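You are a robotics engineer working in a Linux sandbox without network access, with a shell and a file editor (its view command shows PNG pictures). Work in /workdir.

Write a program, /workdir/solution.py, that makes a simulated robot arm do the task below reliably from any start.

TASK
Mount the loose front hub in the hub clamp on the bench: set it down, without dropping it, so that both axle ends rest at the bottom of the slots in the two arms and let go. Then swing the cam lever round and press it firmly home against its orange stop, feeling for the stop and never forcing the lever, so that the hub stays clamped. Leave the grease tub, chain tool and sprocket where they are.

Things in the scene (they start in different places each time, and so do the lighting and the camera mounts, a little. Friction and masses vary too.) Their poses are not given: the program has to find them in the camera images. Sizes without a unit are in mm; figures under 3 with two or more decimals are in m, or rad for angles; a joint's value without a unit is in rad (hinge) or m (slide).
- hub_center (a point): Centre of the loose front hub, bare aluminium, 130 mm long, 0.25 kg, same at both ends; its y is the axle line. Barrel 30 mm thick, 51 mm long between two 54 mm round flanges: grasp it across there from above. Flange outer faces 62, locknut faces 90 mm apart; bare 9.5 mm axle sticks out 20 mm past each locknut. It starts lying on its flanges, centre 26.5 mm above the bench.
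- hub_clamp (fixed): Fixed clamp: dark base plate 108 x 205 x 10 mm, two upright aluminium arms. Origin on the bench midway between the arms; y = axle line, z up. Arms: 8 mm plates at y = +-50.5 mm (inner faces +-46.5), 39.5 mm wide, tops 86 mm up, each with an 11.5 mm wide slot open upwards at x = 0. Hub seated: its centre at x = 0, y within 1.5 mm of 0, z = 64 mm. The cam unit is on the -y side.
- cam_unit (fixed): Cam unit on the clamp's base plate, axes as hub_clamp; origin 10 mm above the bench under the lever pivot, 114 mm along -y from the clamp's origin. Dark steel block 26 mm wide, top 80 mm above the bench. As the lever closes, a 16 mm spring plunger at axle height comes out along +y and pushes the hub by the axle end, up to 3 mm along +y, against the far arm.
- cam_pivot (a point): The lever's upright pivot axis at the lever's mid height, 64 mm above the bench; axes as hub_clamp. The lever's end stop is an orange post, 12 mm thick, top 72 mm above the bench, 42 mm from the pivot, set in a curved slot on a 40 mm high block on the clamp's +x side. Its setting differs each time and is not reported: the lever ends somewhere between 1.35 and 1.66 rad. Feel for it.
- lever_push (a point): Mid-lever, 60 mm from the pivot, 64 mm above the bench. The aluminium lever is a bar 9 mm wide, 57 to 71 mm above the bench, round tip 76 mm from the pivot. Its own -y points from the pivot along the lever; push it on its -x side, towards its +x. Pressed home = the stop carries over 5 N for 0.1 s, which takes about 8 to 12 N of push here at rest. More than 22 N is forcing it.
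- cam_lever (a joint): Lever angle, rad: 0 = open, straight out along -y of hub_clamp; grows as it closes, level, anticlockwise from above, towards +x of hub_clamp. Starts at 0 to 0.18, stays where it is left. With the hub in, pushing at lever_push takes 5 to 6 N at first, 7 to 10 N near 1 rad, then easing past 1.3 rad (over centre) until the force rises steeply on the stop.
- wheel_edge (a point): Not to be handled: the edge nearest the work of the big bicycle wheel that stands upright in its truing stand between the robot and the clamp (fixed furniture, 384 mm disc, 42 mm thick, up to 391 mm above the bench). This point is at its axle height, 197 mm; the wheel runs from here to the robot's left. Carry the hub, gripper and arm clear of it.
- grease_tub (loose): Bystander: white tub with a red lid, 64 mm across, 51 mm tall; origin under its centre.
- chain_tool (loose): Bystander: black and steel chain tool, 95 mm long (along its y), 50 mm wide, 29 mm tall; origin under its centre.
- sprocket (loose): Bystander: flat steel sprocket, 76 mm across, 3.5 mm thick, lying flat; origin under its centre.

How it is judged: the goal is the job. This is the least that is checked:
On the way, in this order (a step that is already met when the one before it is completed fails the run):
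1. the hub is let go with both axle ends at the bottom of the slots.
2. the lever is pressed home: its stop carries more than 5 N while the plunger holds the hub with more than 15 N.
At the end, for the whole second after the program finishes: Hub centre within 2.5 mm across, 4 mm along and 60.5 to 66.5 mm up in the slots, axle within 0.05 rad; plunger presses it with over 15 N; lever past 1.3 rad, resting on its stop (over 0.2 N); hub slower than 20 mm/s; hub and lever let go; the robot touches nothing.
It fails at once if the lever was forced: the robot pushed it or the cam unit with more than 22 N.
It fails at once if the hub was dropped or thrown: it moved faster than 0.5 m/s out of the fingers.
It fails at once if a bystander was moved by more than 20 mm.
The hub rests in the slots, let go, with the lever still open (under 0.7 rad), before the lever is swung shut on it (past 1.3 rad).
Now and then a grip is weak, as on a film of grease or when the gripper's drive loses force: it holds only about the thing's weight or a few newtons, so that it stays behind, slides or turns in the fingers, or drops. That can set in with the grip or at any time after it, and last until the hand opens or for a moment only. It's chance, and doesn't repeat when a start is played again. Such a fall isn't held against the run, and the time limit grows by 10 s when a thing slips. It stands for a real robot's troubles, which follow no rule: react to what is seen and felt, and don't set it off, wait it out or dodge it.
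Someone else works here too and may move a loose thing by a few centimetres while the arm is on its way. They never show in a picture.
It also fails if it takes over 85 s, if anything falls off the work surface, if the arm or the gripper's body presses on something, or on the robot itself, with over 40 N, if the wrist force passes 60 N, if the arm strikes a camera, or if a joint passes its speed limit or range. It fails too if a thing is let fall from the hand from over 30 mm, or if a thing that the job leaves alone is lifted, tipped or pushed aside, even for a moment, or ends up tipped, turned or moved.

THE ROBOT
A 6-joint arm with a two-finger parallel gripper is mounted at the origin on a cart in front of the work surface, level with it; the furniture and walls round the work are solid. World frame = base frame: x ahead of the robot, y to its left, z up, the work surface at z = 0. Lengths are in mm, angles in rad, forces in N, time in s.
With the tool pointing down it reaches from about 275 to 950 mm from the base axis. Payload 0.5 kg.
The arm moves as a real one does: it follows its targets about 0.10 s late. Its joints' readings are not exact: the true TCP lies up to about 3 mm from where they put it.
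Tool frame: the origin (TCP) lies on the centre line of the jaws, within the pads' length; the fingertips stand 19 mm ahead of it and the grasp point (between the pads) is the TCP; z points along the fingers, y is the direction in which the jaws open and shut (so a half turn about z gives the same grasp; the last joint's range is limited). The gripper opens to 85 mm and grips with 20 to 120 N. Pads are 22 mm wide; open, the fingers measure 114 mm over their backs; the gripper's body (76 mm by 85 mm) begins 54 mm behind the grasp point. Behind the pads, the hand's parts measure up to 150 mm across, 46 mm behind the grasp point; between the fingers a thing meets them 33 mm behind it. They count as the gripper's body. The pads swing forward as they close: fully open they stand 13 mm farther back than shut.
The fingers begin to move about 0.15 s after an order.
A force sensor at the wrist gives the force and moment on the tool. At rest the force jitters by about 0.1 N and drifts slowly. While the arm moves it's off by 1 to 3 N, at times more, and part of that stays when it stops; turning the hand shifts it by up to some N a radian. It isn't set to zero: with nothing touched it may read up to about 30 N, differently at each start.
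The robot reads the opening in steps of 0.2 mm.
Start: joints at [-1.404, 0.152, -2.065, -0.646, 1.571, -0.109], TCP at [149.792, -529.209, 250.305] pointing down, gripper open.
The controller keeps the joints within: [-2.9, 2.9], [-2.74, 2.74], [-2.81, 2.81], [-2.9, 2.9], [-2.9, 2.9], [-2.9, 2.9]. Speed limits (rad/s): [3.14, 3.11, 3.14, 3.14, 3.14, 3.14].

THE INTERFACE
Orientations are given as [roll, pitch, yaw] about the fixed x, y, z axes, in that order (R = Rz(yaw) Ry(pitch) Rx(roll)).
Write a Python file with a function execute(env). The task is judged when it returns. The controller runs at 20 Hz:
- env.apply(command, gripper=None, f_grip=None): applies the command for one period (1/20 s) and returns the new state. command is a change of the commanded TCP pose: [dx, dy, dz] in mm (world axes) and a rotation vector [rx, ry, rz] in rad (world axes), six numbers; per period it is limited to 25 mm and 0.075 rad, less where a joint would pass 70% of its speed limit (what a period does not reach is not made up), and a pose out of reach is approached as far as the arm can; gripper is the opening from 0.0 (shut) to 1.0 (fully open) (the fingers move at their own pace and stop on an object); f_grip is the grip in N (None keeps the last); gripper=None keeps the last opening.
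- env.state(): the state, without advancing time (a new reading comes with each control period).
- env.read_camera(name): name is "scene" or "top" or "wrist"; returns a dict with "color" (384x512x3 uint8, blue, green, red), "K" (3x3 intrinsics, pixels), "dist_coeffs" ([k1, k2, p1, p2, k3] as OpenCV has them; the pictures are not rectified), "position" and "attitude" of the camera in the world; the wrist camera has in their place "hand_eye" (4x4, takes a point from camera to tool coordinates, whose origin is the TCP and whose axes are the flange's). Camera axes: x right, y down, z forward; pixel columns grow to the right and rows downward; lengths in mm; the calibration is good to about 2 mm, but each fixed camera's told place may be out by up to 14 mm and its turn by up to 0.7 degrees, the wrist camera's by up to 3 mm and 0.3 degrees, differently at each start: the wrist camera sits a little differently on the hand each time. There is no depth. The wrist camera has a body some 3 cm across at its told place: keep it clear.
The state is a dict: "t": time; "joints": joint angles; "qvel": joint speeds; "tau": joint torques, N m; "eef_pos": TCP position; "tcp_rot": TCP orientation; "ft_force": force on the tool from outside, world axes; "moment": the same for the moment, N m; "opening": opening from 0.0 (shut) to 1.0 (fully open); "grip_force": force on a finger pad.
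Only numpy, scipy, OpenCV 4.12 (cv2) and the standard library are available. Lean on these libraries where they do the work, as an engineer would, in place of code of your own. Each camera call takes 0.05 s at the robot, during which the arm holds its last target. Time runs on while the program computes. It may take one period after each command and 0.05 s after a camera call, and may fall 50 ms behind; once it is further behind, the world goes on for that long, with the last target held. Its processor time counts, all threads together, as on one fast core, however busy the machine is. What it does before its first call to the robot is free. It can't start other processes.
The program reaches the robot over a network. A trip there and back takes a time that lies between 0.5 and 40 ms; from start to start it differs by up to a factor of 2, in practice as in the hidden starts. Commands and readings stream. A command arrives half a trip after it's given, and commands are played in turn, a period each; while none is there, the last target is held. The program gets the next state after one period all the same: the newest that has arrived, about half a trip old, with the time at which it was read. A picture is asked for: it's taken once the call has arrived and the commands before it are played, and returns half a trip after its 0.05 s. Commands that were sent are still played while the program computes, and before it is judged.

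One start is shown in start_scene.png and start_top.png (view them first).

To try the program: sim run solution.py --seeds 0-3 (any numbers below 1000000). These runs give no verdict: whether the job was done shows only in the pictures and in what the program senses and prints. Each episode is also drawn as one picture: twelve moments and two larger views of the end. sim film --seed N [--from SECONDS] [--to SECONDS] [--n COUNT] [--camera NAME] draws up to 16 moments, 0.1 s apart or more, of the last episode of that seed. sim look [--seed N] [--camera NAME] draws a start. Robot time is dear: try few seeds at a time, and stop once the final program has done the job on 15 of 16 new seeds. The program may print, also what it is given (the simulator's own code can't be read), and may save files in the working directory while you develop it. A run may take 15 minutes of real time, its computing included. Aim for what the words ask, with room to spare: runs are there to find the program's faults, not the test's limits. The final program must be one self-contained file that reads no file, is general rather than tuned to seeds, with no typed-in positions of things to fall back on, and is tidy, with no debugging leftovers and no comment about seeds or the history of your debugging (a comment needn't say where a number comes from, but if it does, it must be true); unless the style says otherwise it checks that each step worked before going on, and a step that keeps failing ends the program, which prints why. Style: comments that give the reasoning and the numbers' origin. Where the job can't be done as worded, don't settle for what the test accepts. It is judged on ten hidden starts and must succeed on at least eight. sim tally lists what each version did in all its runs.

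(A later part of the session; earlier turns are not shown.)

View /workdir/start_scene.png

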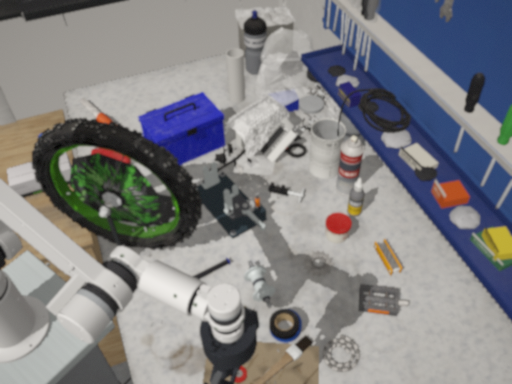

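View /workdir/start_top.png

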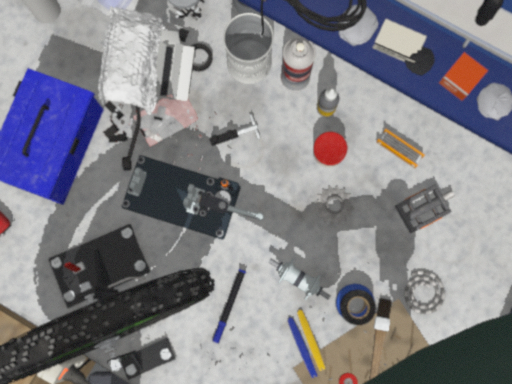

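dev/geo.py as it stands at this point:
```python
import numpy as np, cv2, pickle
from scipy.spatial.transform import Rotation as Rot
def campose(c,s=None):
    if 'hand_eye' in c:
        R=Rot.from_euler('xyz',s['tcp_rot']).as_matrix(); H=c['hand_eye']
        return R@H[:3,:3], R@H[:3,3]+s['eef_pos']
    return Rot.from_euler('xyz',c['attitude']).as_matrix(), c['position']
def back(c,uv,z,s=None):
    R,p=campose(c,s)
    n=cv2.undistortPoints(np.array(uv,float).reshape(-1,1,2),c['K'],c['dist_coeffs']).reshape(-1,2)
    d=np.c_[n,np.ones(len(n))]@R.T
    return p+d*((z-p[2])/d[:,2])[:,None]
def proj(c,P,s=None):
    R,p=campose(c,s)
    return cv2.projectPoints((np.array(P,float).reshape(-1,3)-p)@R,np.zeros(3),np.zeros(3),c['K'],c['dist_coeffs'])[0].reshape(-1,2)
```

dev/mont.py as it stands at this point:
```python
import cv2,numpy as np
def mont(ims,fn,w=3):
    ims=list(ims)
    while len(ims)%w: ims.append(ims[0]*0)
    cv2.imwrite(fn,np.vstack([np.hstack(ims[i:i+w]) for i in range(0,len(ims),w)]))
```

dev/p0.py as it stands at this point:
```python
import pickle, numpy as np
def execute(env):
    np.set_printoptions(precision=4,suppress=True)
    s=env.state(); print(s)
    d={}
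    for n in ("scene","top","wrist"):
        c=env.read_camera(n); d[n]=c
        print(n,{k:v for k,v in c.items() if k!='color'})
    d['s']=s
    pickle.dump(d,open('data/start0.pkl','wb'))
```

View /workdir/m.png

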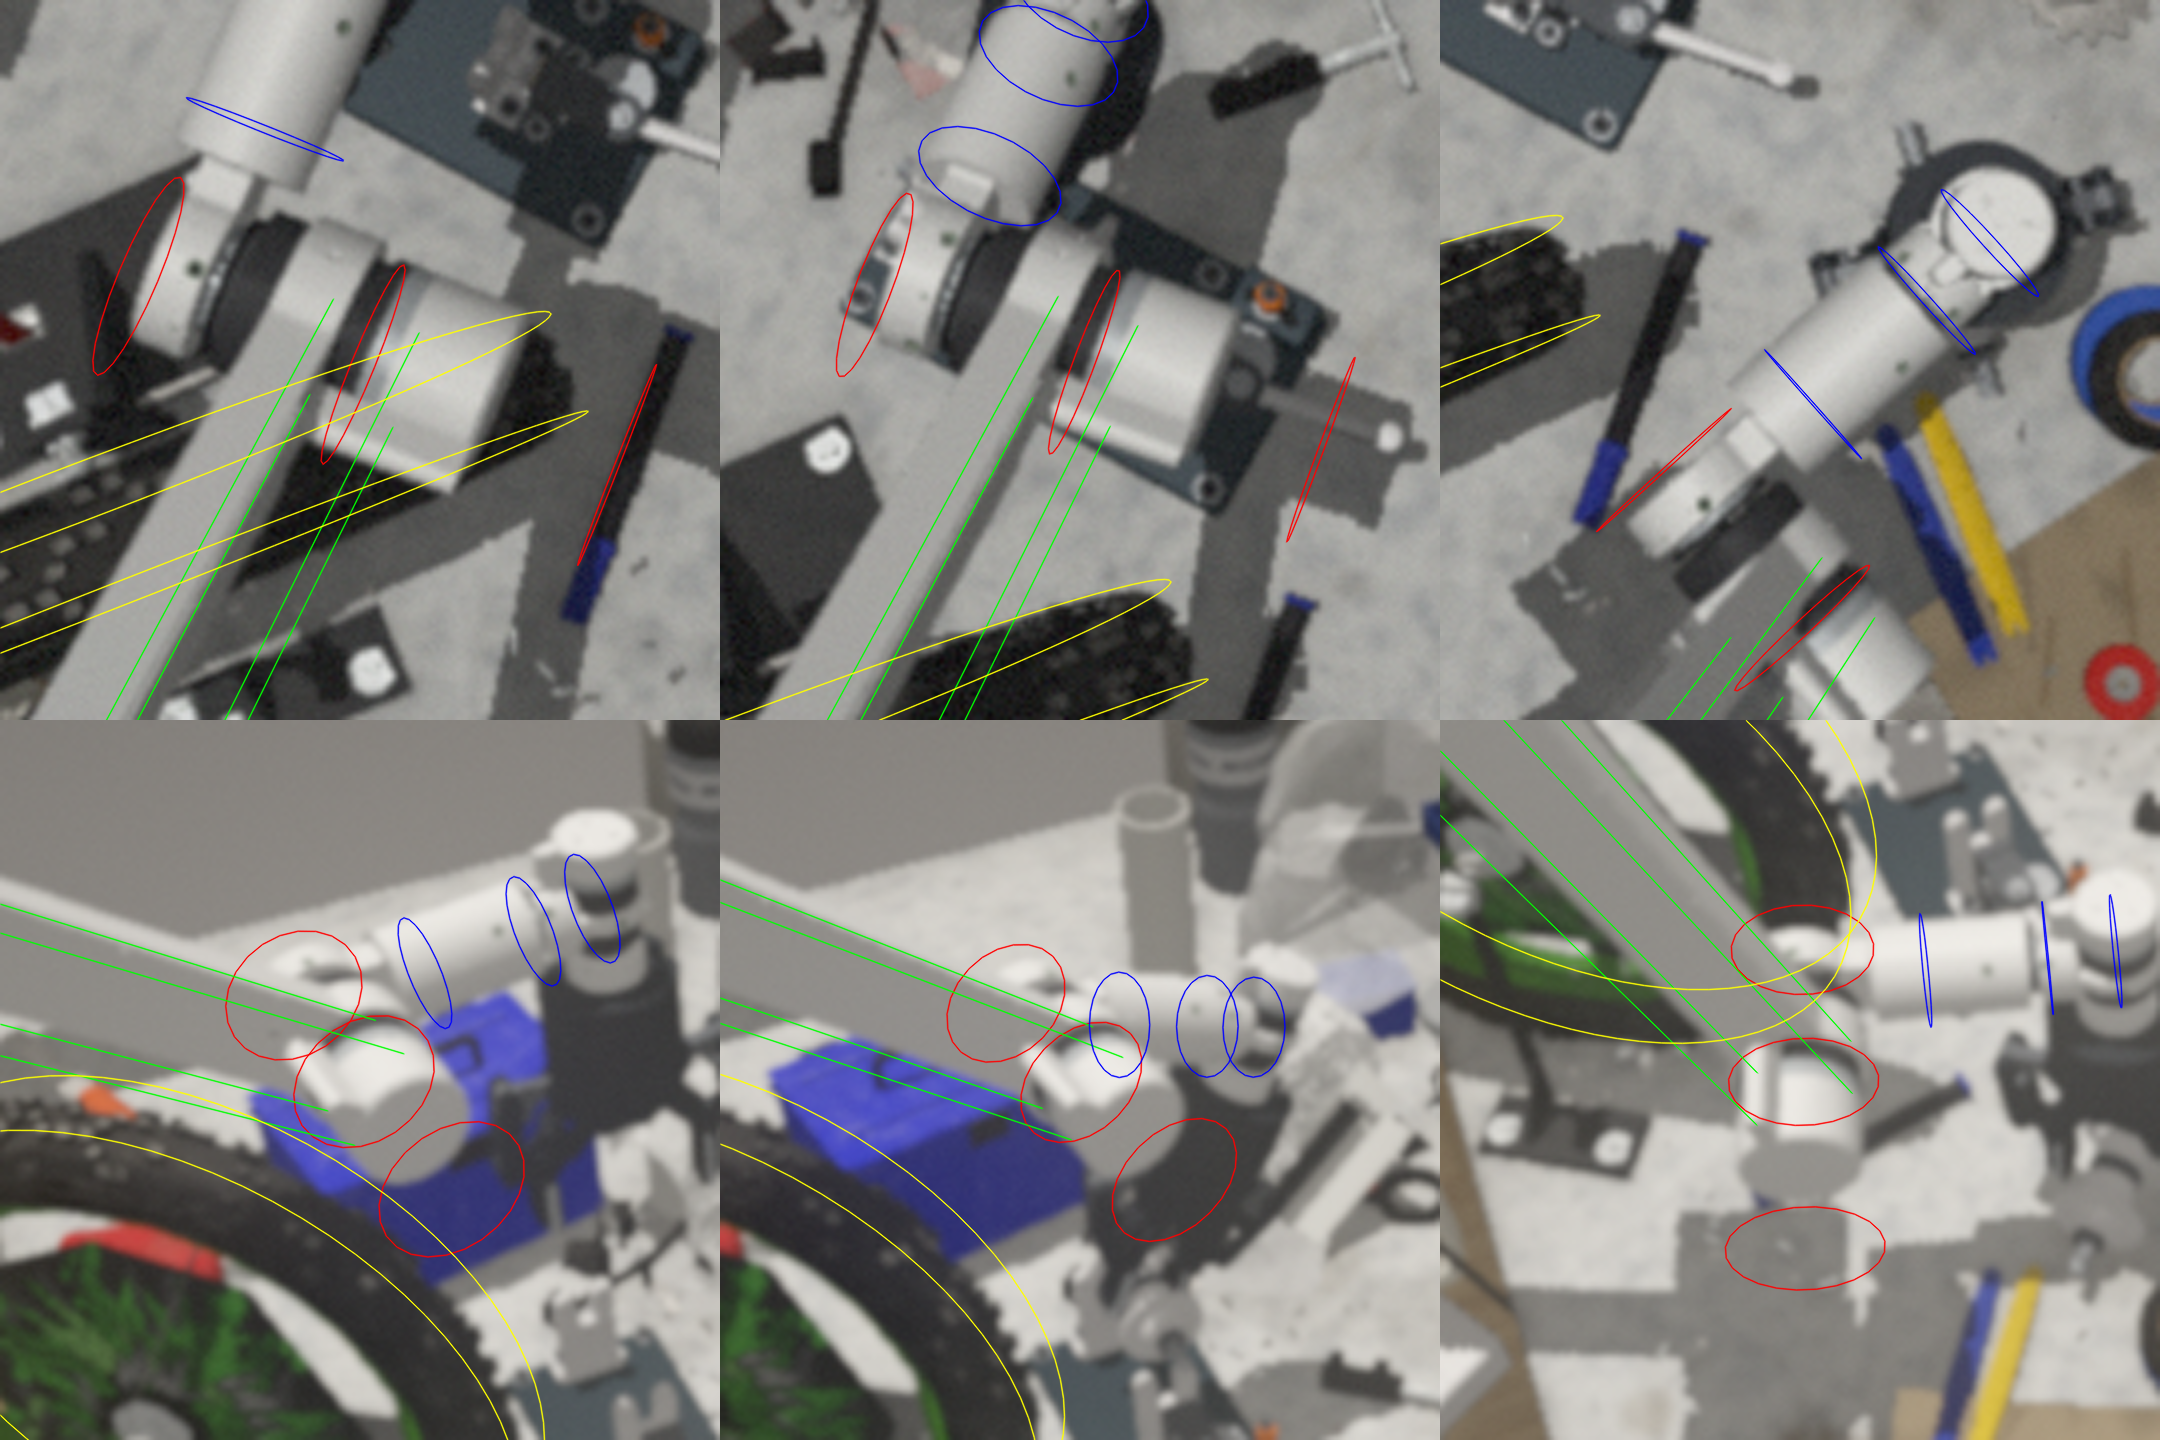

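```bash
cd /workdir; cat > dev/cl.py <<'E'
import sys; sys.path.insert(0,'dev')
from geo import *
np.set_printoptions(precision=2,suppress=True,linewidth=170)
def hand(yaw,lean=0,az=0): return Rot.from_rotvec(lean*np.array([-np.sin(az),np.cos(az),0]))*Rot.from_euler('xyz',[np.pi,0,yaw])
def spheres(p,R):
    z=R.apply([0,0,1]);w5=p-194.35*z
    q1=np.arctan2(w5[1],w5[0])-np.arcsin(59.96/np.hypot(*w5[:2]))
    out=np.array([np.cos(q1),np.sin(q1),0]);side=np.array([-out[1],out[0],0]);up=np.array([0,0,1.])
    link=np.cross(z,side);link/=np.linalg.norm(link)
    w4=w5-153.6*link-59.96*side
    r,h=w4@out,w4[2]-259.58;D=np.hypot(r,h)
    a=np.arctan2(h,r)+np.arccos((436.74**2+D*D-409.65**2)/(2*436.74*D))
    e=259.58*up+436.74*(np.cos(a)*out+np.sin(a)*up)
    S=[(np.linspace(e,w4,25)+22*side,30),(np.linspace(w4-30*side,w4+60*side,6),33),(np.linspace(w4+60*side,w5,8),30),(np.linspace(w5,p-60*z,8),45),(p+R.apply([[0,45,-46],[0,-45,-46],[67,19,-123],[45,0,0],[-45,0,0]]),32)]
    return S
def clear(p,R,edge=(405,-217),d=(-.36,.933)):
    d=np.r_[d,0];n=np.array([d[1],-d[0],0]);c=np.r_[edge,197]+192*d;o=[]
    for P,r in spheres(np.array(p,float),R):
        v=P-c;o.append((np.hypot(np.maximum(np.hypot(v@d,v[:,2])-192,0),np.maximum(abs(v@n)-21,0))-r).min())
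    return np.array(o)
if __name__=='__main__':
  for z in(170,160,150,140): print('crash',z,clear([580,-138,z],hand(1.06)))
  print('shot2',clear([570,-160,220],hand(1.06)),'\nshot18',clear([580,-138,105],hand(1.06,.45,-.51)),'\nshot13',clear([420,-380,28],hand(.31)))
  for c,yaw in[((570,-134),-.5),((555,-125),-.2),((555,-125),-.55)]:
    for lean in(.4,.5,.6,.7): print('seat',c,lean,clear([*c,64],hand(yaw+1.57,lean,yaw)))
    Rc=Rot.from_euler('z',yaw)
    for th in (0,.4,.8,1.5):
      p=np.r_[c,64]+Rc.apply([0,-114,0])+(Rc*Rot.from_euler('z',th)).apply([-25,-60,0])
      print(' lever',th,[ (l,a,clear(p,hand(yaw+th,l,yaw+th-1.57+a)).min().round()) for l,a in((.5,0),(.65,0),(.5,.5),(.5,1.57))])
  for h in[(420,-380),(400,-340),(440,-340),(380,-340),(400,-310),(450,-310)]:
    print(h,[(l,a,clear([*h,28],hand(.8,l,a)).min().round()) for l,a in((0,0),(.25,-.77),(.25,-2.34),(.25,-1.5))])
E
python3 dev/cl.py | sed 's/np.float64//g'
```

```text
crash 170 [ -4.57  -8.56  23.51 125.72 105.48]
crash 160 [-11.04 -14.98  23.51 125.72 105.71]
crash 150 [-16.   -21.47  23.51 125.72 106.02]
crash 140 [-21.44 -25.74  23.51 125.72 106.45]
shot2 [ 29.21  24.84  30.41 110.17  92.17] 
shot18 [ 45.79  64.12  93.03 142.83 109.07] 
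shot13 [ 87.03  46.4   48.73 114.32 106.09]
seat (570, -134) 0.4 [ 12.63  27.33  75.29 133.55 106.1 ]
seat (570, -134) 0.5 [ 28.31  51.27  91.89 137.49 106.1 ]
seat (570, -134) 0.6 [ 42.23  75.03 109.64 141.34 106.11]
seat (570, -134) 0.7 [ 53.8   98.39 128.87 145.08 106.11]
 lever 0 [(0.5, 0, (39.0)), (0.65, 0, (44.0)), (0.5, 0.5, (30.0)), (0.5, 1.57, (26.0))]
 lever 0.4 [(0.5, 0, (39.0)), (0.65, 0, (65.0)), (0.5, 0.5, (56.0)), (0.5, 1.57, (26.0))]
 lever 0.8 [(0.5, 0, (69.0)), (0.65, 0, (91.0)), (0.5, 0.5, (73.0)), (0.5, 1.57, (18.0))]
 lever 1.5 [(0.5, 0, (78.0)), (0.65, 0, (95.0)), (0.5, 0.5, (57.0)), (0.5, 1.57, (-29.0))]
seat (555, -125) 0.4 [  6.66  19.43  75.81 126.76 100.25]
seat (555, -125) 0.5 [ 23.01  43.53  95.45 131.32 104.05]
seat (555, -125) 0.6 [ 37.34  67.81 115.42 135.69 104.05]
seat (555, -125) 0.7 [ 48.95  91.82 135.51 139.86 104.05]
 lever 0 [(0.5, 0, (35.0)), (0.65, 0, (59.0)), (0.5, 0.5, (57.0)), (0.5, 1.57, (40.0))]
 lever 0.4 [(0.5, 0, (70.0)), (0.65, 0, (100.0)), (0.5, 0.5, (80.0)), (0.5, 1.57, (32.0))]
 lever 0.8 [(0.5, 0, (89.0)), (0.65, 0, (107.0)), (0.5, 0.5, (80.0)), (0.5, 1.57, (7.0))]
 lever 1.5 [(0.5, 0, (71.0)), (0.65, 0, (83.0)), (0.5, 0.5, (47.0)), (0.5, 1.57, (-30.0))]
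seat (555, -125) 0.4 [  1.2    9.99  61.52 121.28  90.3 ]
seat (555, -125) 0.5 [ 17.59  33.6   77.51 124.72  90.3 ]
seat (555, -125) 0.6 [ 32.38  57.02  94.   128.12  90.3 ]
seat (555, -125) 0.7 [ 45.1   80.05 111.99 131.44  90.3 ]
 lever 0 [(0.5, 0, (23.0)), (0.65, 0, (25.0)), (0.5, 0.5, (21.0)), (0.5, 1.57, (9.0))]
 lever 0.4 [(0.5, 0, (33.0)), (0.65, 0, (48.0)), (0.5, 0.5, (37.0)), (0.5, 1.57, (6.0))]
 lever 0.8 [(0.5, 0, (48.0)), (0.65, 0, (67.0)), (0.5, 0.5, (54.0)), (0.5, 1.57, (-1.0))]
 lever 1.5 [(0.5, 0, (69.0)), (0.65, 0, (88.0)), (0.5, 0.5, (47.0)), (0.5, 1.57, (-33.0))]
(420, -380) [(0, 0, (46.0)), (0.25, -0.77, (56.0)), (0.25, -2.34, (81.0)), (0.25, -1.5, (73.0))]
(400, -340) [(0, 0, (39.0)), (0.25, -0.77, (36.0)), (0.25, -2.34, (77.0)), (0.25, -1.5, (60.0))]
(440, -340) [(0, 0, (17.0)), (0.25, -0.77, (22.0)), (0.25, -2.34, (53.0)), (0.25, -1.5, (39.0))]
(380, -340) [(0, 0, (51.0)), (0.25, -0.77, (48.0)), (0.25, -2.34, (79.0)), (0.25, -1.5, (73.0))]
(400, -310) [(0, 0, (22.0)), (0.25, -0.77, (23.0)), (0.25, -2.34, (58.0)), (0.25, -1.5, (48.0))]
(450, -310) [(0, 0, (-7.0)), (0.25, -0.77, (-3.0)), (0.25, -2.34, (31.0)), (0.25, -1.5, (18.0))]
```

```bash
cd /workdir; python3 -c "
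import sys; sys.path.insert(0,'dev')
from mont import *
f=[f'pics/look_{i}.png' for i in [1,2,3,6,7,8,9,10,11]]+['start_top.png']
c=[(313,268),(285,254),(305,262),(297,265),(291,272),(298,265),(278,272),(287,266),(297,276),(300,278)]
mont([cv2.resize(cv2.imread(a)[y-50:y+50,x-50:x+50],None,fx=4,fy=4,interpolation=cv2.INTER_CUBIC) for a,(x,y) in zip(f,c)],'m.png',5)
import pickle
from geo import *
l,sh=pickle.load(open('data/survey0.pkl','rb'))
for i in (13,14,15,16,17,18): print(sh[i]['s']['ft_force'],sh[i]['s']['moment'])
for i in (2,3,4,11,12): print(i,sh[i]['s']['ft_force'],sh[i]['s']['moment'])
"
```

View /workdir/m.png

```text
[ -3.19494794   1.92662098 -10.26585618] [-0.02971863  0.10015301  0.02871392]
[ -3.26697167   1.83605172 -10.32158506] [-0.06343405  0.13512     0.03415225]
[ -3.01692506   2.3527239  -13.28893254] [-0.02155819  0.09459647  0.02419432]
[ -2.74668     -0.23233915 -11.69091769] [-0.35743541 -0.45852778  0.04887986]
[ -2.03343059  -1.75370152 -11.97963662] [-0.42207218 -0.57042131  0.06821507]
[ -2.03323819  -1.8295403  -12.07769316] [-0.41581412 -0.57686276  0.07144691]
2 [ -2.09338016  -1.94463183 -10.46381568] [-0.13672716  0.00620885  0.03053981]
3 [-2.07097174 -1.64067399 -9.21716885] [-0.31866517 -0.37312883  0.05927507]
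4 [-2.12775636 -1.99140488 -8.93510825] [-0.33721984 -0.39481705  0.07268207]
11 [-3.13483278  2.26631709 -9.99066379] [-0.02408997  0.10709935  0.0271353 ]
12 [ -3.07864757   1.81211338 -10.01297827] [-0.03470368  0.10658083  0.02750424]
```

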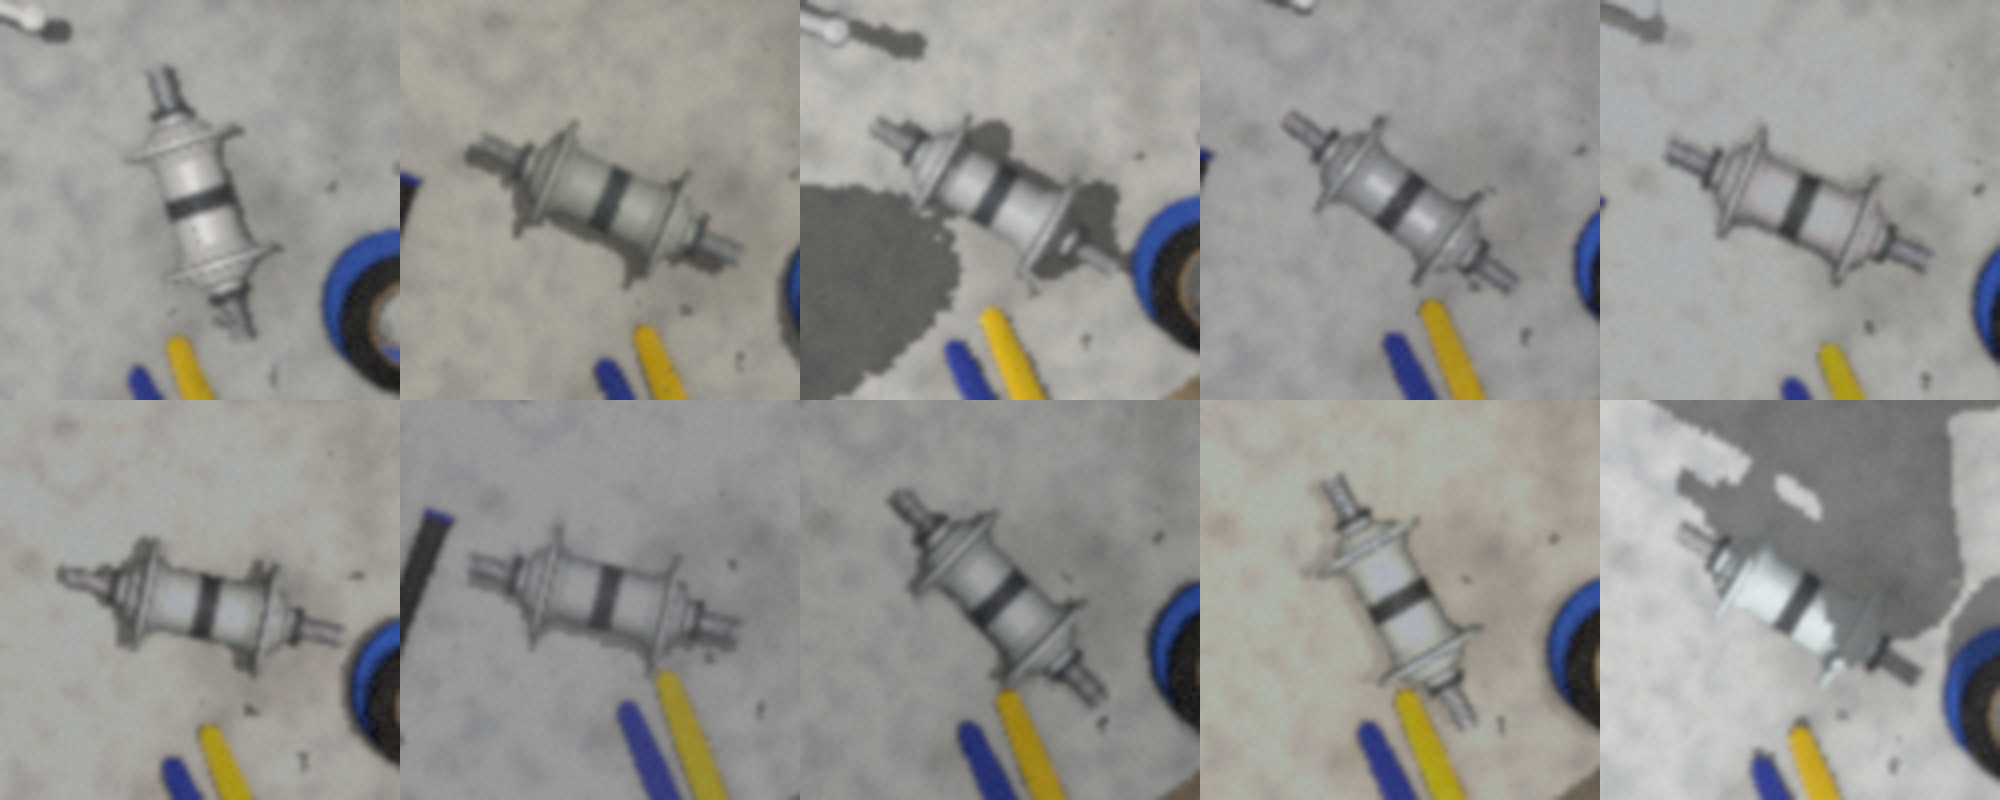

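```bash
cd /workdir; cat > dev/head.py <<'E'
"""Mount a bicycle hub in a clamp and press the cam lever home.

The top camera shows roughly where the clamp, the wheel and the hub are. The wrist camera
then measures the clamp and the hub by fitting their edges, and the wrist force sensor
guides the two contacts: the axle into the slots and the lever on to its stop.

Units are mm, rad, N and s. A pose is a 4x4 matrix. The hub and the clamp both have y along
the axle and z up. Sizes are the task's unless a comment says that they were measured.
"""
from collections import namedtuple

import cv2
import numpy as np
from scipy.optimize import least_squares
from scipy.spatial.transform import Rotation

cv2.setNumThreads(1)  # all threads' time is charged, so more of them gain nothing

HUB_LYING_Z = 26.5
SEAT_Z = 64.0
PLATE_TOP = 10.0
PIVOT_Y = -114.0
WHEEL_RADIUS, WHEEL_HALF_WIDTH, WHEEL_AXLE_Z = 192.0, 21.0, 197.0

# Markings in the parts' own frames, measured in wrist pictures taken from several sides.
PLATE_HALF_X, PLATE_Y = 53.7, (-129.6, 75.5)
WASHERS = np.array([(-43.7, 65.5), (43.7, 65.5), (43.7, -72.6), (-43.7, -119.6)])
WASHER_RADIUS, WASHER_Z = 8.0, 11.5
BAND_HALF, BARREL_RADIUS = 5.0, 15.0           # the dark band round the middle of the hub
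NUT_Y, NUT_RADIUS = (41.0, 45.0), 8.5          # the dark locknuts
HUB_PROFILE = np.array([(0, 15), (24, 15), (28.9, 19), (29, 27), (31, 27), (31.1, 16), (38, 9),
                        (41, 7), (41.1, 8.5), (45, 8.5), (45.1, 4.75), (65, 4.75), (65.1, 0)])

# Boxes (low corner, high corner) that can hide the plate: the two arms with their feet, the
# cam unit, the stop's block and the open lever.
CLAMP_BOXES = [((-21, 45, 10), (21, 56, 87)), ((-26, 45, 10), (26, 72, 24)),
               ((-21, -56, 10), (21, -45, 87)), ((-26, -72, 10), (26, -45, 24)),
               ((-15, -128, 10), (28, -66, 83)), ((26, -131, 10), (55, -82, 73)),
               ((-8, -192, 55), (22, -114, 73))]


class Failure(Exception):
    """A step went wrong; the message says how."""


# ------------------------------------------------------------------------------ geometry

def pose(xyz=(0, 0, 0), rotvec=(0, 0, 0)):
    matrix = np.eye(4)
    matrix[:3, :3] = cv2.Rodrigues(np.array(rotvec, float))[0]
    matrix[:3, 3] = xyz
    return matrix


def pose_from_angles(xyz, roll_pitch_yaw):
    return pose(xyz, Rotation.from_euler("xyz", roll_pitch_yaw).as_rotvec())


def transform(matrix, points):
    return np.asarray(points, float) @ matrix[:3, :3].T + matrix[:3, 3]


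def wrap(angle, period=2 * np.pi):
    return (angle + period / 2) % period - period / 2


def heading(vector):
    return np.arctan2(vector[1], vector[0])


def in_boxes(points, boxes):
    return np.any([np.all((points > low) & (points < high), axis=-1) for low, high in boxes], axis=0)


inverse = np.linalg.inv

# The hand over a part, fingers down, its jaws across the part's y and its camera on the +y side.
HAND_OVER_PART = np.array([[0, 1, 0, 0], [1, 0, 0, 0], [0, 0, -1, 0], [0, 0, 0, 1.0]])


# -------------------------------------------------------------------------------- vision

class View:
    """An undistorted picture and the pose of the camera that took it."""

    def __init__(self, shot, hand=None, hand_eye=None, gap=0.0):
        self.K = np.array(shot["K"], float)
        self.color = cv2.undistort(shot["color"], self.K, np.array(shot["dist_coeffs"], float))
        self.grey = cv2.cvtColor(self.color.astype(np.float32), cv2.COLOR_BGR2GRAY)
        self.hand, self.gap = hand, gap
        if hand is None:
            self.camera = pose_from_angles(shot["position"], shot["attitude"])
        else:
            self.camera = hand @ (np.array(shot["hand_eye"]) if hand_eye is None else hand_eye)

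    def project(self, part, points, camera_shift=np.eye(4)):
        rays = transform(inverse(self.camera @ camera_shift) @ part, points) @ self.K.T
        return rays[..., :2] / rays[..., 2:]

    def plan(self, image, z, centre, half, step, yaw=0.0):
        """Resample an image on the level plane at height z, as a square map turned by yaw.

        Returns the map and the pose-like matrix that takes (column, row, 0) to the world.
        """
        to_world = (pose((*centre, z), (0, 0, yaw)) @ pose((-half, -half, 0))
                    @ np.diag([step, step, 1, 1.0]))
        homography = self.K @ (inverse(self.camera) @ to_world)[:3, [0, 1, 3]]
        size = int(2 * half / step) + 1
        flags = cv2.INTER_LINEAR | cv2.WARP_INVERSE_MAP
        return cv2.warpPerspective(image, homography, (size, size), flags=flags), to_world

    def aim(self, z):
        """Where the optical axis meets the level plane at height z."""
        origin, axis = self.camera[:3, 3], self.camera[:3, 2]
        return (origin + axis * (z - origin[2]) / axis[2])[:2]

    def behind_gripper(self, points):
        """Which world points lie inside the fingers, their linkage or the gripper's body."""
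        if self.hand is None:
            return np.zeros(points.shape[:-1], bool)
        local = transform(inverse(self.hand), points)
        local[..., 1] = np.abs(local[..., 1])
        jaw = self.gap / 2
        return in_boxes(local, [((-14, jaw - 2, -40), (14, jaw + 18, 21)),
                                ((-22, jaw - 4, -70), (22, 76, -20)),
                                ((-40, -1, -200), (40, 45, -48))])


def search(view, image, z, centre, half, step, yaws, template, count=1, apart=40.0):
    """The best placings of a template on a level plane: a list of (score, pose).

    template(x, y) gives the expected image value at a place on the part, on a map's grid.
    The map is turned rather than the template, which keeps the template small.
    """
    found = []
    for yaw in yaws:
        plan, to_world = view.plan(image, z, centre, half, step, yaw)
        values, origin = template
        scores = cv2.matchTemplate(plan, values, cv2.TM_CCOEFF_NORMED)
        # A featureless patch correlates with anything by chance: it must show some contrast.
        strength = cv2.matchTemplate(plan, values - values.mean(), cv2.TM_CCORR) / (values.var() * values.size)
        scores = np.nan_to_num(scores) * np.clip(strength / 0.5, 0, 1)
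        for _ in range(count):
            _, score, _, (column, row) = cv2.minMaxLoc(scores)
            place = transform(to_world, (column + origin[0], row + origin[1], 0))
            found.append((score, pose(place, (0, 0, yaw))))
            cv2.circle(scores, (column, row), int(apart / step), -1, -1)
    best = []
    for score, place in sorted(found, key=lambda item: -item[0]):
        if all(np.linalg.norm(place[:2, 3] - other[:2, 3]) > apart for _, other in best):
            best.append((score, place))
    return best[:count]


def draw_template(rectangles, step):
    """Paint (x0, x1, y0, y1, value) rectangles; the first one is the template's extent.

    Returns the picture and the pixel at which the part's origin lies.
    """
    x0, x1, y0, y1, _ = rectangles[0]
    y, x = np.mgrid[y0:y1 + step / 2:step, x0:x1 + step / 2:step]
    values = np.zeros(x.shape)
    for left, right, low, high, value in rectangles:
        cover = (np.clip(np.minimum(x - left, right - x) / step + 0.5, 0, 1)
                 * np.clip(np.minimum(y - low, high - y) / step + 0.5, 0, 1))
        values += cover * (value - values)
    return values.astype(np.float32), (-x0 / step, -y0 / step)


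def darkness(view, size):
    """Log contrast of dark marks narrower than size pixels; shadows and lighting cancel out."""
    disc = cv2.getStructuringElement(cv2.MORPH_ELLIPSE, (size | 1, size | 1))
    return np.minimum(cv2.morphologyEx(np.log(view.grey + 8), cv2.MORPH_BLACKHAT, disc), 0.8)


def spot_clamp(top):
    """Rough pose of the clamp: a dark blue-grey rectangle with an orange post at one corner."""
    blue, green, red = cv2.split(cv2.GaussianBlur(top.color.astype(np.float32), (0, 0), 0.8) + 8)
    bench = np.median(top.color.reshape(-1, 3), axis=0) + 8.0   # most of the picture is bench
    blue, green, red = (np.log(c / b).astype(np.float32) for c, b in zip((blue, green, red), bench))
    # The toolbox is blue without green and the wheel stand is black without either.
    plate = np.clip((green - red) / 0.12, 0, 1) * np.clip(-green / 0.5, 0, 1) * (blue - green < 0.35)
    orange = cv2.dilate(np.clip(red - blue, 0, 1) * (green > blue), np.ones((9, 9)))
    step = 4.0
    template = draw_template([(-72, 72, -148, 92, 0), (-PLATE_HALF_X, PLATE_HALF_X, *PLATE_Y, 1),
                              (-22, 22, -125, -46, 0.3), (-22, 22, 46, 70, 0.3)], step)
    score, clamp = search(top, plate, PLATE_TOP, top.aim(0), 560, step,
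                          np.arange(0, 2 * np.pi, 0.12), template)[0]
    clamp[2, 3] = 0
    # The rectangle is nearly the same end for end; the post settles which end is which.
    ends = [clamp, clamp @ pose((0, sum(PLATE_Y), 0), (0, 0, np.pi))]
    posts = [sample(orange, top.project(end, [(42, -107, 65)]))[0] for end in ends]
    clamp = ends[int(np.argmax(posts))]
    yaws = heading(clamp[:, 0]) + np.arange(-0.12, 0.13, 0.02)
    score, clamp = search(top, plate, PLATE_TOP, clamp[:2, 3], 180, step, yaws, template)[0]
    if score < 0.5:
        raise Failure(f"the top camera doesn't show the clamp (match {score:.2f})")
    clamp[2, 3] = 0
    return clamp


def spot_wheel(top, clamp):
    """Pose of the wheel's near edge, y along the wheel: the end of a long black bar.

    The task has the wheel between the robot and the clamp, running to the robot's left.
    """
    black = np.clip(np.log((np.median(top.grey) + 8) / (top.color.max(axis=2) + 8.0)), 0, 1)
    black = black.astype(np.float32)
    step = 4.0
    template = draw_template([(-44, 44, -36, 240, 0), (-24, 24, 0, 250, 1)], step)
    yaws = heading(clamp[:3, 3]) + np.arange(-1.0, 1.0, 0.04)
    # The tyre's outline seen from above starts at axle height and climbs to its top.
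    score, wheel = search(top, black, WHEEL_AXLE_Z + 30, 0.7 * clamp[:2, 3], 440, step, yaws, template)[0]
    if score < 0.5:
        raise Failure(f"the top camera doesn't show the wheel (match {score:.2f})")
    wheel[2, 3] = WHEEL_AXLE_Z
    return wheel


def spot_hub(view, z, centre, half, count):
    """Likely places of a level hub with its axle at height z, best first: (score, pose)."""
    marks_z = z + 10   # the band's top is 15 above the axle, the locknuts' 8.5
    scale = view.K[0, 0] / (view.camera[2, 3] - marks_z)
    marks = cv2.GaussianBlur(darkness(view, int(16 * scale)), (0, 0), max(0.5, 1.2 * scale))
    step = 2.0
    values, origin = draw_template(
        [(-20, 20, -56, 56, 0), (-4.75, 4.75, 45, 65, 0.2), (-4.75, 4.75, -65, -45, 0.2),
         (-BARREL_RADIUS, BARREL_RADIUS, -BAND_HALF, BAND_HALF, 0.8),
         (-NUT_RADIUS, NUT_RADIUS, *NUT_Y, 0.7), (-NUT_RADIUS, NUT_RADIUS, -NUT_Y[1], -NUT_Y[0], 0.7)], step)
    template = cv2.GaussianBlur(values, (0, 0), 0.8), origin
    found = search(view, marks, marks_z, centre, half, step, np.arange(0, np.pi, 0.09), template, count)
    return [(score, pose((0, 0, -10)) @ place) for score, place in found]


def sample(image, pixels):
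    grid = np.asarray(pixels, np.float32).reshape(len(pixels), -1, 2)
    values = cv2.remap(image, grid, None, cv2.INTER_LINEAR, borderMode=cv2.BORDER_REPLICATE)
    return values.reshape(np.shape(pixels)[:-1])


# An edge model gives rows of: point, direction of the edge, direction of its lighter side, and
# 1 if that side is always the lighter one or 0 if it depends on the light and the background.

def line_edge(start, end, lighter, signed=1, spacing=4.0):
    start, end = np.array(start, float), np.array(end, float)
    length = np.linalg.norm(end - start)
    points = np.linspace(start, end, max(2, int(length / spacing)))
    return np.c_[points, np.tile(np.r_[(end - start) / length, lighter, signed], (len(points), 1))]


def clamp_edges(eye):
    """The outline of the dark plate and the rims of the bright washers on it."""
    edges = []
    for side, end_y in zip((-1, 1), PLATE_Y):
        # A side face turned towards the camera is dark too, so the outline is its lower edge.
        x = side * PLATE_HALF_X
        z = 0.5 if side * (eye[0] - x) > 0 else PLATE_TOP - 0.5
        edges.append(line_edge((x, PLATE_Y[0] + 6, z), (x, PLATE_Y[1] - 6, z), (side, 0, 0)))
        z = 0.5 if side * (eye[1] - end_y) > 0 else PLATE_TOP - 0.5
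        edges.append(line_edge((-48, end_y, z), (48, end_y, z), (0, side, 0), spacing=3.0))
    angle = np.linspace(0, 2 * np.pi, 24, endpoint=False)
    out = np.c_[np.cos(angle), np.sin(angle), 0 * angle]
    for x, y in WASHERS:
        rim = np.c_[(x, y, WASHER_Z) + WASHER_RADIUS * out, np.cross((0, 0, 1), out), -out, np.ones(24)]
        sight = (eye - (x, y, WASHER_Z)) / (eye[2] - WASHER_Z)
        edges.append(rim[out @ sight > -0.25])   # the bolt's head hides the far side
    return np.vstack(edges)


def clamp_solid(points):
    return in_boxes(points, CLAMP_BOXES)


def hub_edges(eye):
    """The rims of the band, locknuts and flanges, and the sides of the round parts."""
    facing = np.arctan2(eye[0], eye[2])

    def radial(angles):
        return np.c_[np.sin(facing + angles), 0 * angles, np.cos(facing + angles)]

    def rim(y, radius, angles, lighter, signed=1):
        out = radial(angles)
        return np.c_[radius * out + (0, y, 0), np.cross(out, (0, 1, 0)),
                     np.tile((0, lighter, 0, signed), (len(out), 1))]

    def sides(y0, y1, radius, signed, spacing):
        tangent = np.arccos(radius / np.hypot(eye[0], eye[2]))
        return [line_edge(radius * out + (0, y0, 0), radius * out + (0, y1, 0), out, signed, spacing)
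                for out in radial(np.array([-tangent, tangent]))]

    front = np.linspace(-1.1, 1.1, 14)
    edges = sides(-BAND_HALF + 1.5, BAND_HALF - 1.5, BARREL_RADIUS, 1, 1.5)
    for end in (-1, 1):
        outer_face_seen = end * eye[1] > NUT_Y[1]
        edges += [rim(end * BAND_HALF, BARREL_RADIUS, np.linspace(-1.1, 1.1, 20), end),
                  rim(end * NUT_Y[0], NUT_RADIUS, front, -end),
                  rim(end * NUT_Y[1], NUT_RADIUS, front + np.pi * outer_face_seen, end),
                  rim(end * 30, 27, np.r_[np.linspace(-1.7, -1.25, 5), np.linspace(1.25, 1.7, 5)], end, 0)]
        edges += sides(end * (NUT_Y[0] + 1), end * (NUT_Y[1] - 1), NUT_RADIUS, 1, 0.5)
        edges += sides(end * 49, end * 63, 4.75, 0, 1.7)
        edges += sides(end * 9, end * 21, BARREL_RADIUS, 0, 2.5)
    return np.vstack(edges)


def hub_solid(points):
    radius = np.interp(np.abs(points[..., 1]), *HUB_PROFILE.T)
    return np.hypot(points[..., 0], points[..., 2]) < radius - 0.6


Model = namedtuple("Model", "edges solid")
CLAMP, HUB = Model(clamp_edges, clamp_solid), Model(hub_edges, hub_solid)
Fit = namedtuple("Fit", "pose camera_shift support")


def visible_edges(model, view, part):
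    """The model's edge points that neither the part itself nor the gripper hides."""
    eye = transform(inverse(part), view.camera[:3, 3])
    edges = model.edges(eye)
    points = edges[:, None, :3]
    sight = points + (eye - points) * np.linspace(0.005, 0.9, 40)[:, None] ** 1.5
    hidden = (model.solid(sight) | view.behind_gripper(transform(part, sight))).any(axis=1)
    pixels = view.project(part, edges[:, :3])
    inside = np.all((pixels > 8) & (pixels < np.array(view.grey.shape[::-1]) - 8), axis=1)
    return edges[inside & ~hidden]


def match_edges(view, part, camera_shift, edges, reach):
    """Look up to reach pixels across each edge for the step in brightness.

    Returns the pixels found, the edges' normals and which steps were clear enough.
    """
    pixels, along, lighter = (view.project(part, edges[:, :3] + 0.1 * offset, camera_shift)
                              for offset in (0, edges[:, 3:6], edges[:, 6:9]))
    along = (along - pixels) / np.linalg.norm(along - pixels, axis=1, keepdims=True)
    normal = along[:, ::-1] * (1, -1)
    normal *= np.where(np.sum(normal * (lighter - pixels), axis=1) < 0, -1, 1)[:, None]
    offsets = np.arange(-reach - 1.5, reach + 1.6, 0.5)
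    across = pixels[:, None] + offsets[:, None] * normal[:, None]
    profile = sum(sample(view.grey, across + k * along[:, None]) for k in (-0.7, 0, 0.7)) / 3
    rise, offsets = profile[:, 4:] - profile[:, :-4], offsets[2:-2]
    rise = np.where(edges[:, 9:] > 0, rise, np.abs(rise))
    # Relative contrast chooses the edge, as it is the same in shadow; the plain rise places it.
    contrast = (rise / (profile[:, 4:] + profile[:, :-4] + 16))[:, 1:-1]
    peak = (rise[:, 1:-1] >= rise[:, :-2]) & (rise[:, 1:-1] > rise[:, 2:])
    merit = peak * np.minimum(contrast, 0.3) * np.exp(-0.5 * (offsets[1:-1] / reach) ** 2)
    rows, best = np.arange(len(edges)), merit.argmax(axis=1)
    before, at, after = (rise[rows, best + k] for k in range(3))
    fraction = 0.5 * (before - after) / np.minimum(before - 2 * at + after, -1e-6)
    shift = offsets[best + 1] + 0.5 * np.clip(fraction, -1, 1)
    return pixels + shift[:, None] * normal, normal, merit[rows, best] > 0.04


def fit(model, views, guess, spread, reaches=(6, 4, 2.5, 1.5), calibrate=False):
    """Move a part from its guessed pose until its edges lie on those in the pictures.

    spread holds the guess's standard deviations along and about the part's own axes. With
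    calibrate the wrist camera's place on the hand is fitted too. The support returned is the
    share of the always-contrasty edge points that end within a pixel of an edge.
    """
    # The wrist camera may be out by 3 mm and 0.3 degrees.
    spread = np.r_[spread, [2.0] * 3 + [0.004] * 3] if calibrate else np.array(spread, float)

    def unpack(unknowns):
        values = np.r_[unknowns * spread, np.zeros(6)]
        return guess @ pose(values[:3], values[3:6]), pose(values[6:9], values[9:12])

    def misses(unknowns):
        part, shift = unpack(unknowns)
        return np.concatenate([np.sum((view.project(part, edges[:, :3], shift) - pixels) * normal, axis=1)
                               for view, edges, (pixels, normal, _) in zip(views, seen, matches)])

    unknowns = np.zeros(len(spread))
    for reach in reaches:
        part, shift = unpack(unknowns)
        seen = [visible_edges(model, view, part) for view in views]
        if min(map(len, seen)) < 20:
            return Fit(part, shift, 0.0)
        matches = [match_edges(view, part, shift, edges, reach) for view, edges in zip(views, seen)]
        clear = np.concatenate([match[2] for match in matches])
        scale = 0.3 * reach

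        def residuals(unknowns):
            # Cauchy loss on the edges alone (shadows give false ones), squares on the guess.
            # Neighbouring points share their errors, so each counts as good to only 1.5 pixels.
            miss = misses(unknowns) * clear
            return np.r_[np.sign(miss) * scale * np.sqrt(np.log1p((miss / scale) ** 2)) / 1.5, unknowns]

        unknowns = least_squares(residuals, unknowns, method="lm", xtol=1e-3, ftol=1e-4).x
    signed = np.concatenate([edges[:, 9] for edges in seen]) > 0
    support = np.sum(clear & signed & (np.abs(misses(unknowns)) < 1)) / max(signed.sum(), 20)
    return Fit(*unpack(unknowns), support)
E
cat > dev/t1.py <<'E'
import sys,time,pickle; sys.path.insert(0,'dev')
from head import *
from mont import mont
np.set_printoptions(precision=2,suppress=True,linewidth=170)
d=pickle.load(open('data/start0.pkl','rb'))['top']
f=[f'pics/look_{i}.png' for i in [1,2,3,6,7,8,9,10,11]]+['start_top.png']
ims=[]
S=lambda T:f"({T[0,3]:.0f},{T[1,3]:.0f},{heading(T[:,0]):.2f})"
for a in f:
    d['color']=cv2.imread(a);v=View(d);t=time.process_time()
    c=spot_clamp(v);t1=time.process_time();w=spot_wheel(v,c);t2=time.process_time();h=spot_hub(v,26.5,v.aim(0),520,4);t3=time.process_time()
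    print(S(c),S(w),[(round(s,2),S(T)) for s,T in h],np.array([t1-t,t2-t1,t3-t2]))
    im=v.color.copy()
    L=lambda T,P,col:cv2.polylines(im,[np.int32(v.project(T,P)*16)],False,col,1,cv2.LINE_AA,4)
    L(c,[(54,-129,10),(54,75,10),(-54,75,10),(-54,-129,10),(0,-129,10)],(0,0,255))
    an=np.linspace(0,3,30)
    for x in(-21,21):L(w,np.c_[0*an+x,192-192*np.cos(an),192*np.sin(an)],(0,255,255))
    for k,(s,T) in enumerate(h):L(T,[(0,-65,0),(0,65,0)],(0,255,0) if k==0 else (255,0,255))
    ims.append(im)
mont(ims,'m.png',4)
E
python3 dev/t1.py
```

View /workdir/m.png

```text
(577,-137,-0.48) (408,-216,0.41) [(0.85, '(420,-379,1.89)'), (0.76, '(316,-221,2.79)'), (0.74, '(630,-45,2.97)'), (0.74, '(330,-355,0.36)')] [0.21 0.07 0.31]
(596,-78,-0.18) (429,-194,0.43) [(0.79, '(359,-336,0.45)'), (0.76, '(341,-200,2.79)'), (0.76, '(443,-236,2.79)'), (0.74, '(801,-80,3.06)')] [0.21 0.07 0.36]
(574,-125,-0.42) (425,-206,0.47) [(0.75, '(436,-250,2.79)'), (0.75, '(919,-434,1.98)'), (0.75, '(337,-216,2.79)'), (0.74, '(354,-349,0.45)')] [0.21 0.07 0.32]
(572,-131,-0.30) (425,-216,0.42) [(0.83, '(425,-351,2.52)'), (0.76, '(352,-351,0.36)'), (0.76, '(786,-102,2.97)'), (0.76, '(434,-254,2.79)')] [0.21 0.07 0.37]
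(571,-102,-0.44) (396,-199,0.46) [(0.83, '(410,-338,2.79)'), (0.78, '(318,-340,0.45)'), (0.77, '(622,-224,3.06)'), (0.76, '(301,-205,2.79)')] [0.21 0.07 0.32]
(587,-96,-0.38) (418,-203,0.48) [(0.76, '(340,-343,0.36)'), (0.76, '(324,-211,2.79)'), (0.75, '(684,-260,2.16)'), (0.75, '(423,-246,2.70)')] [0.21 0.07 0.36]
(597,-113,-0.38) (430,-196,0.41) [(0.8, '(413,-317,2.88)'), (0.78, '(438,-238,2.70)'), (0.77, '(353,-331,0.36)'), (0.76, '(899,-132,0.09)')] [0.21 0.08 0.36]
(599,-66,-0.42) (428,-184,0.45) [(0.77, '(336,-187,2.70)'), (0.76, '(798,-66,3.06)'), (0.75, '(439,-223,2.70)'), (0.75, '(354,-322,0.36)')] [0.21 0.07 0.36]
(563,-81,-0.22) (413,-203,0.46) [(0.87, '(405,-350,2.07)'), (0.77, '(319,-207,2.79)'), (0.75, '(336,-340,0.45)'), (0.75, '(768,-86,3.06)')] [0.21 0.07 0.32]
(562,-107,-0.28) (400,-201,0.37) [(0.85, '(401,-354,2.52)'), (0.76, '(319,-342,0.36)'), (0.75, '(757,-106,2.97)'), (0.74, '(306,-209,2.79)')] [0.21 0.07 0.35]
```

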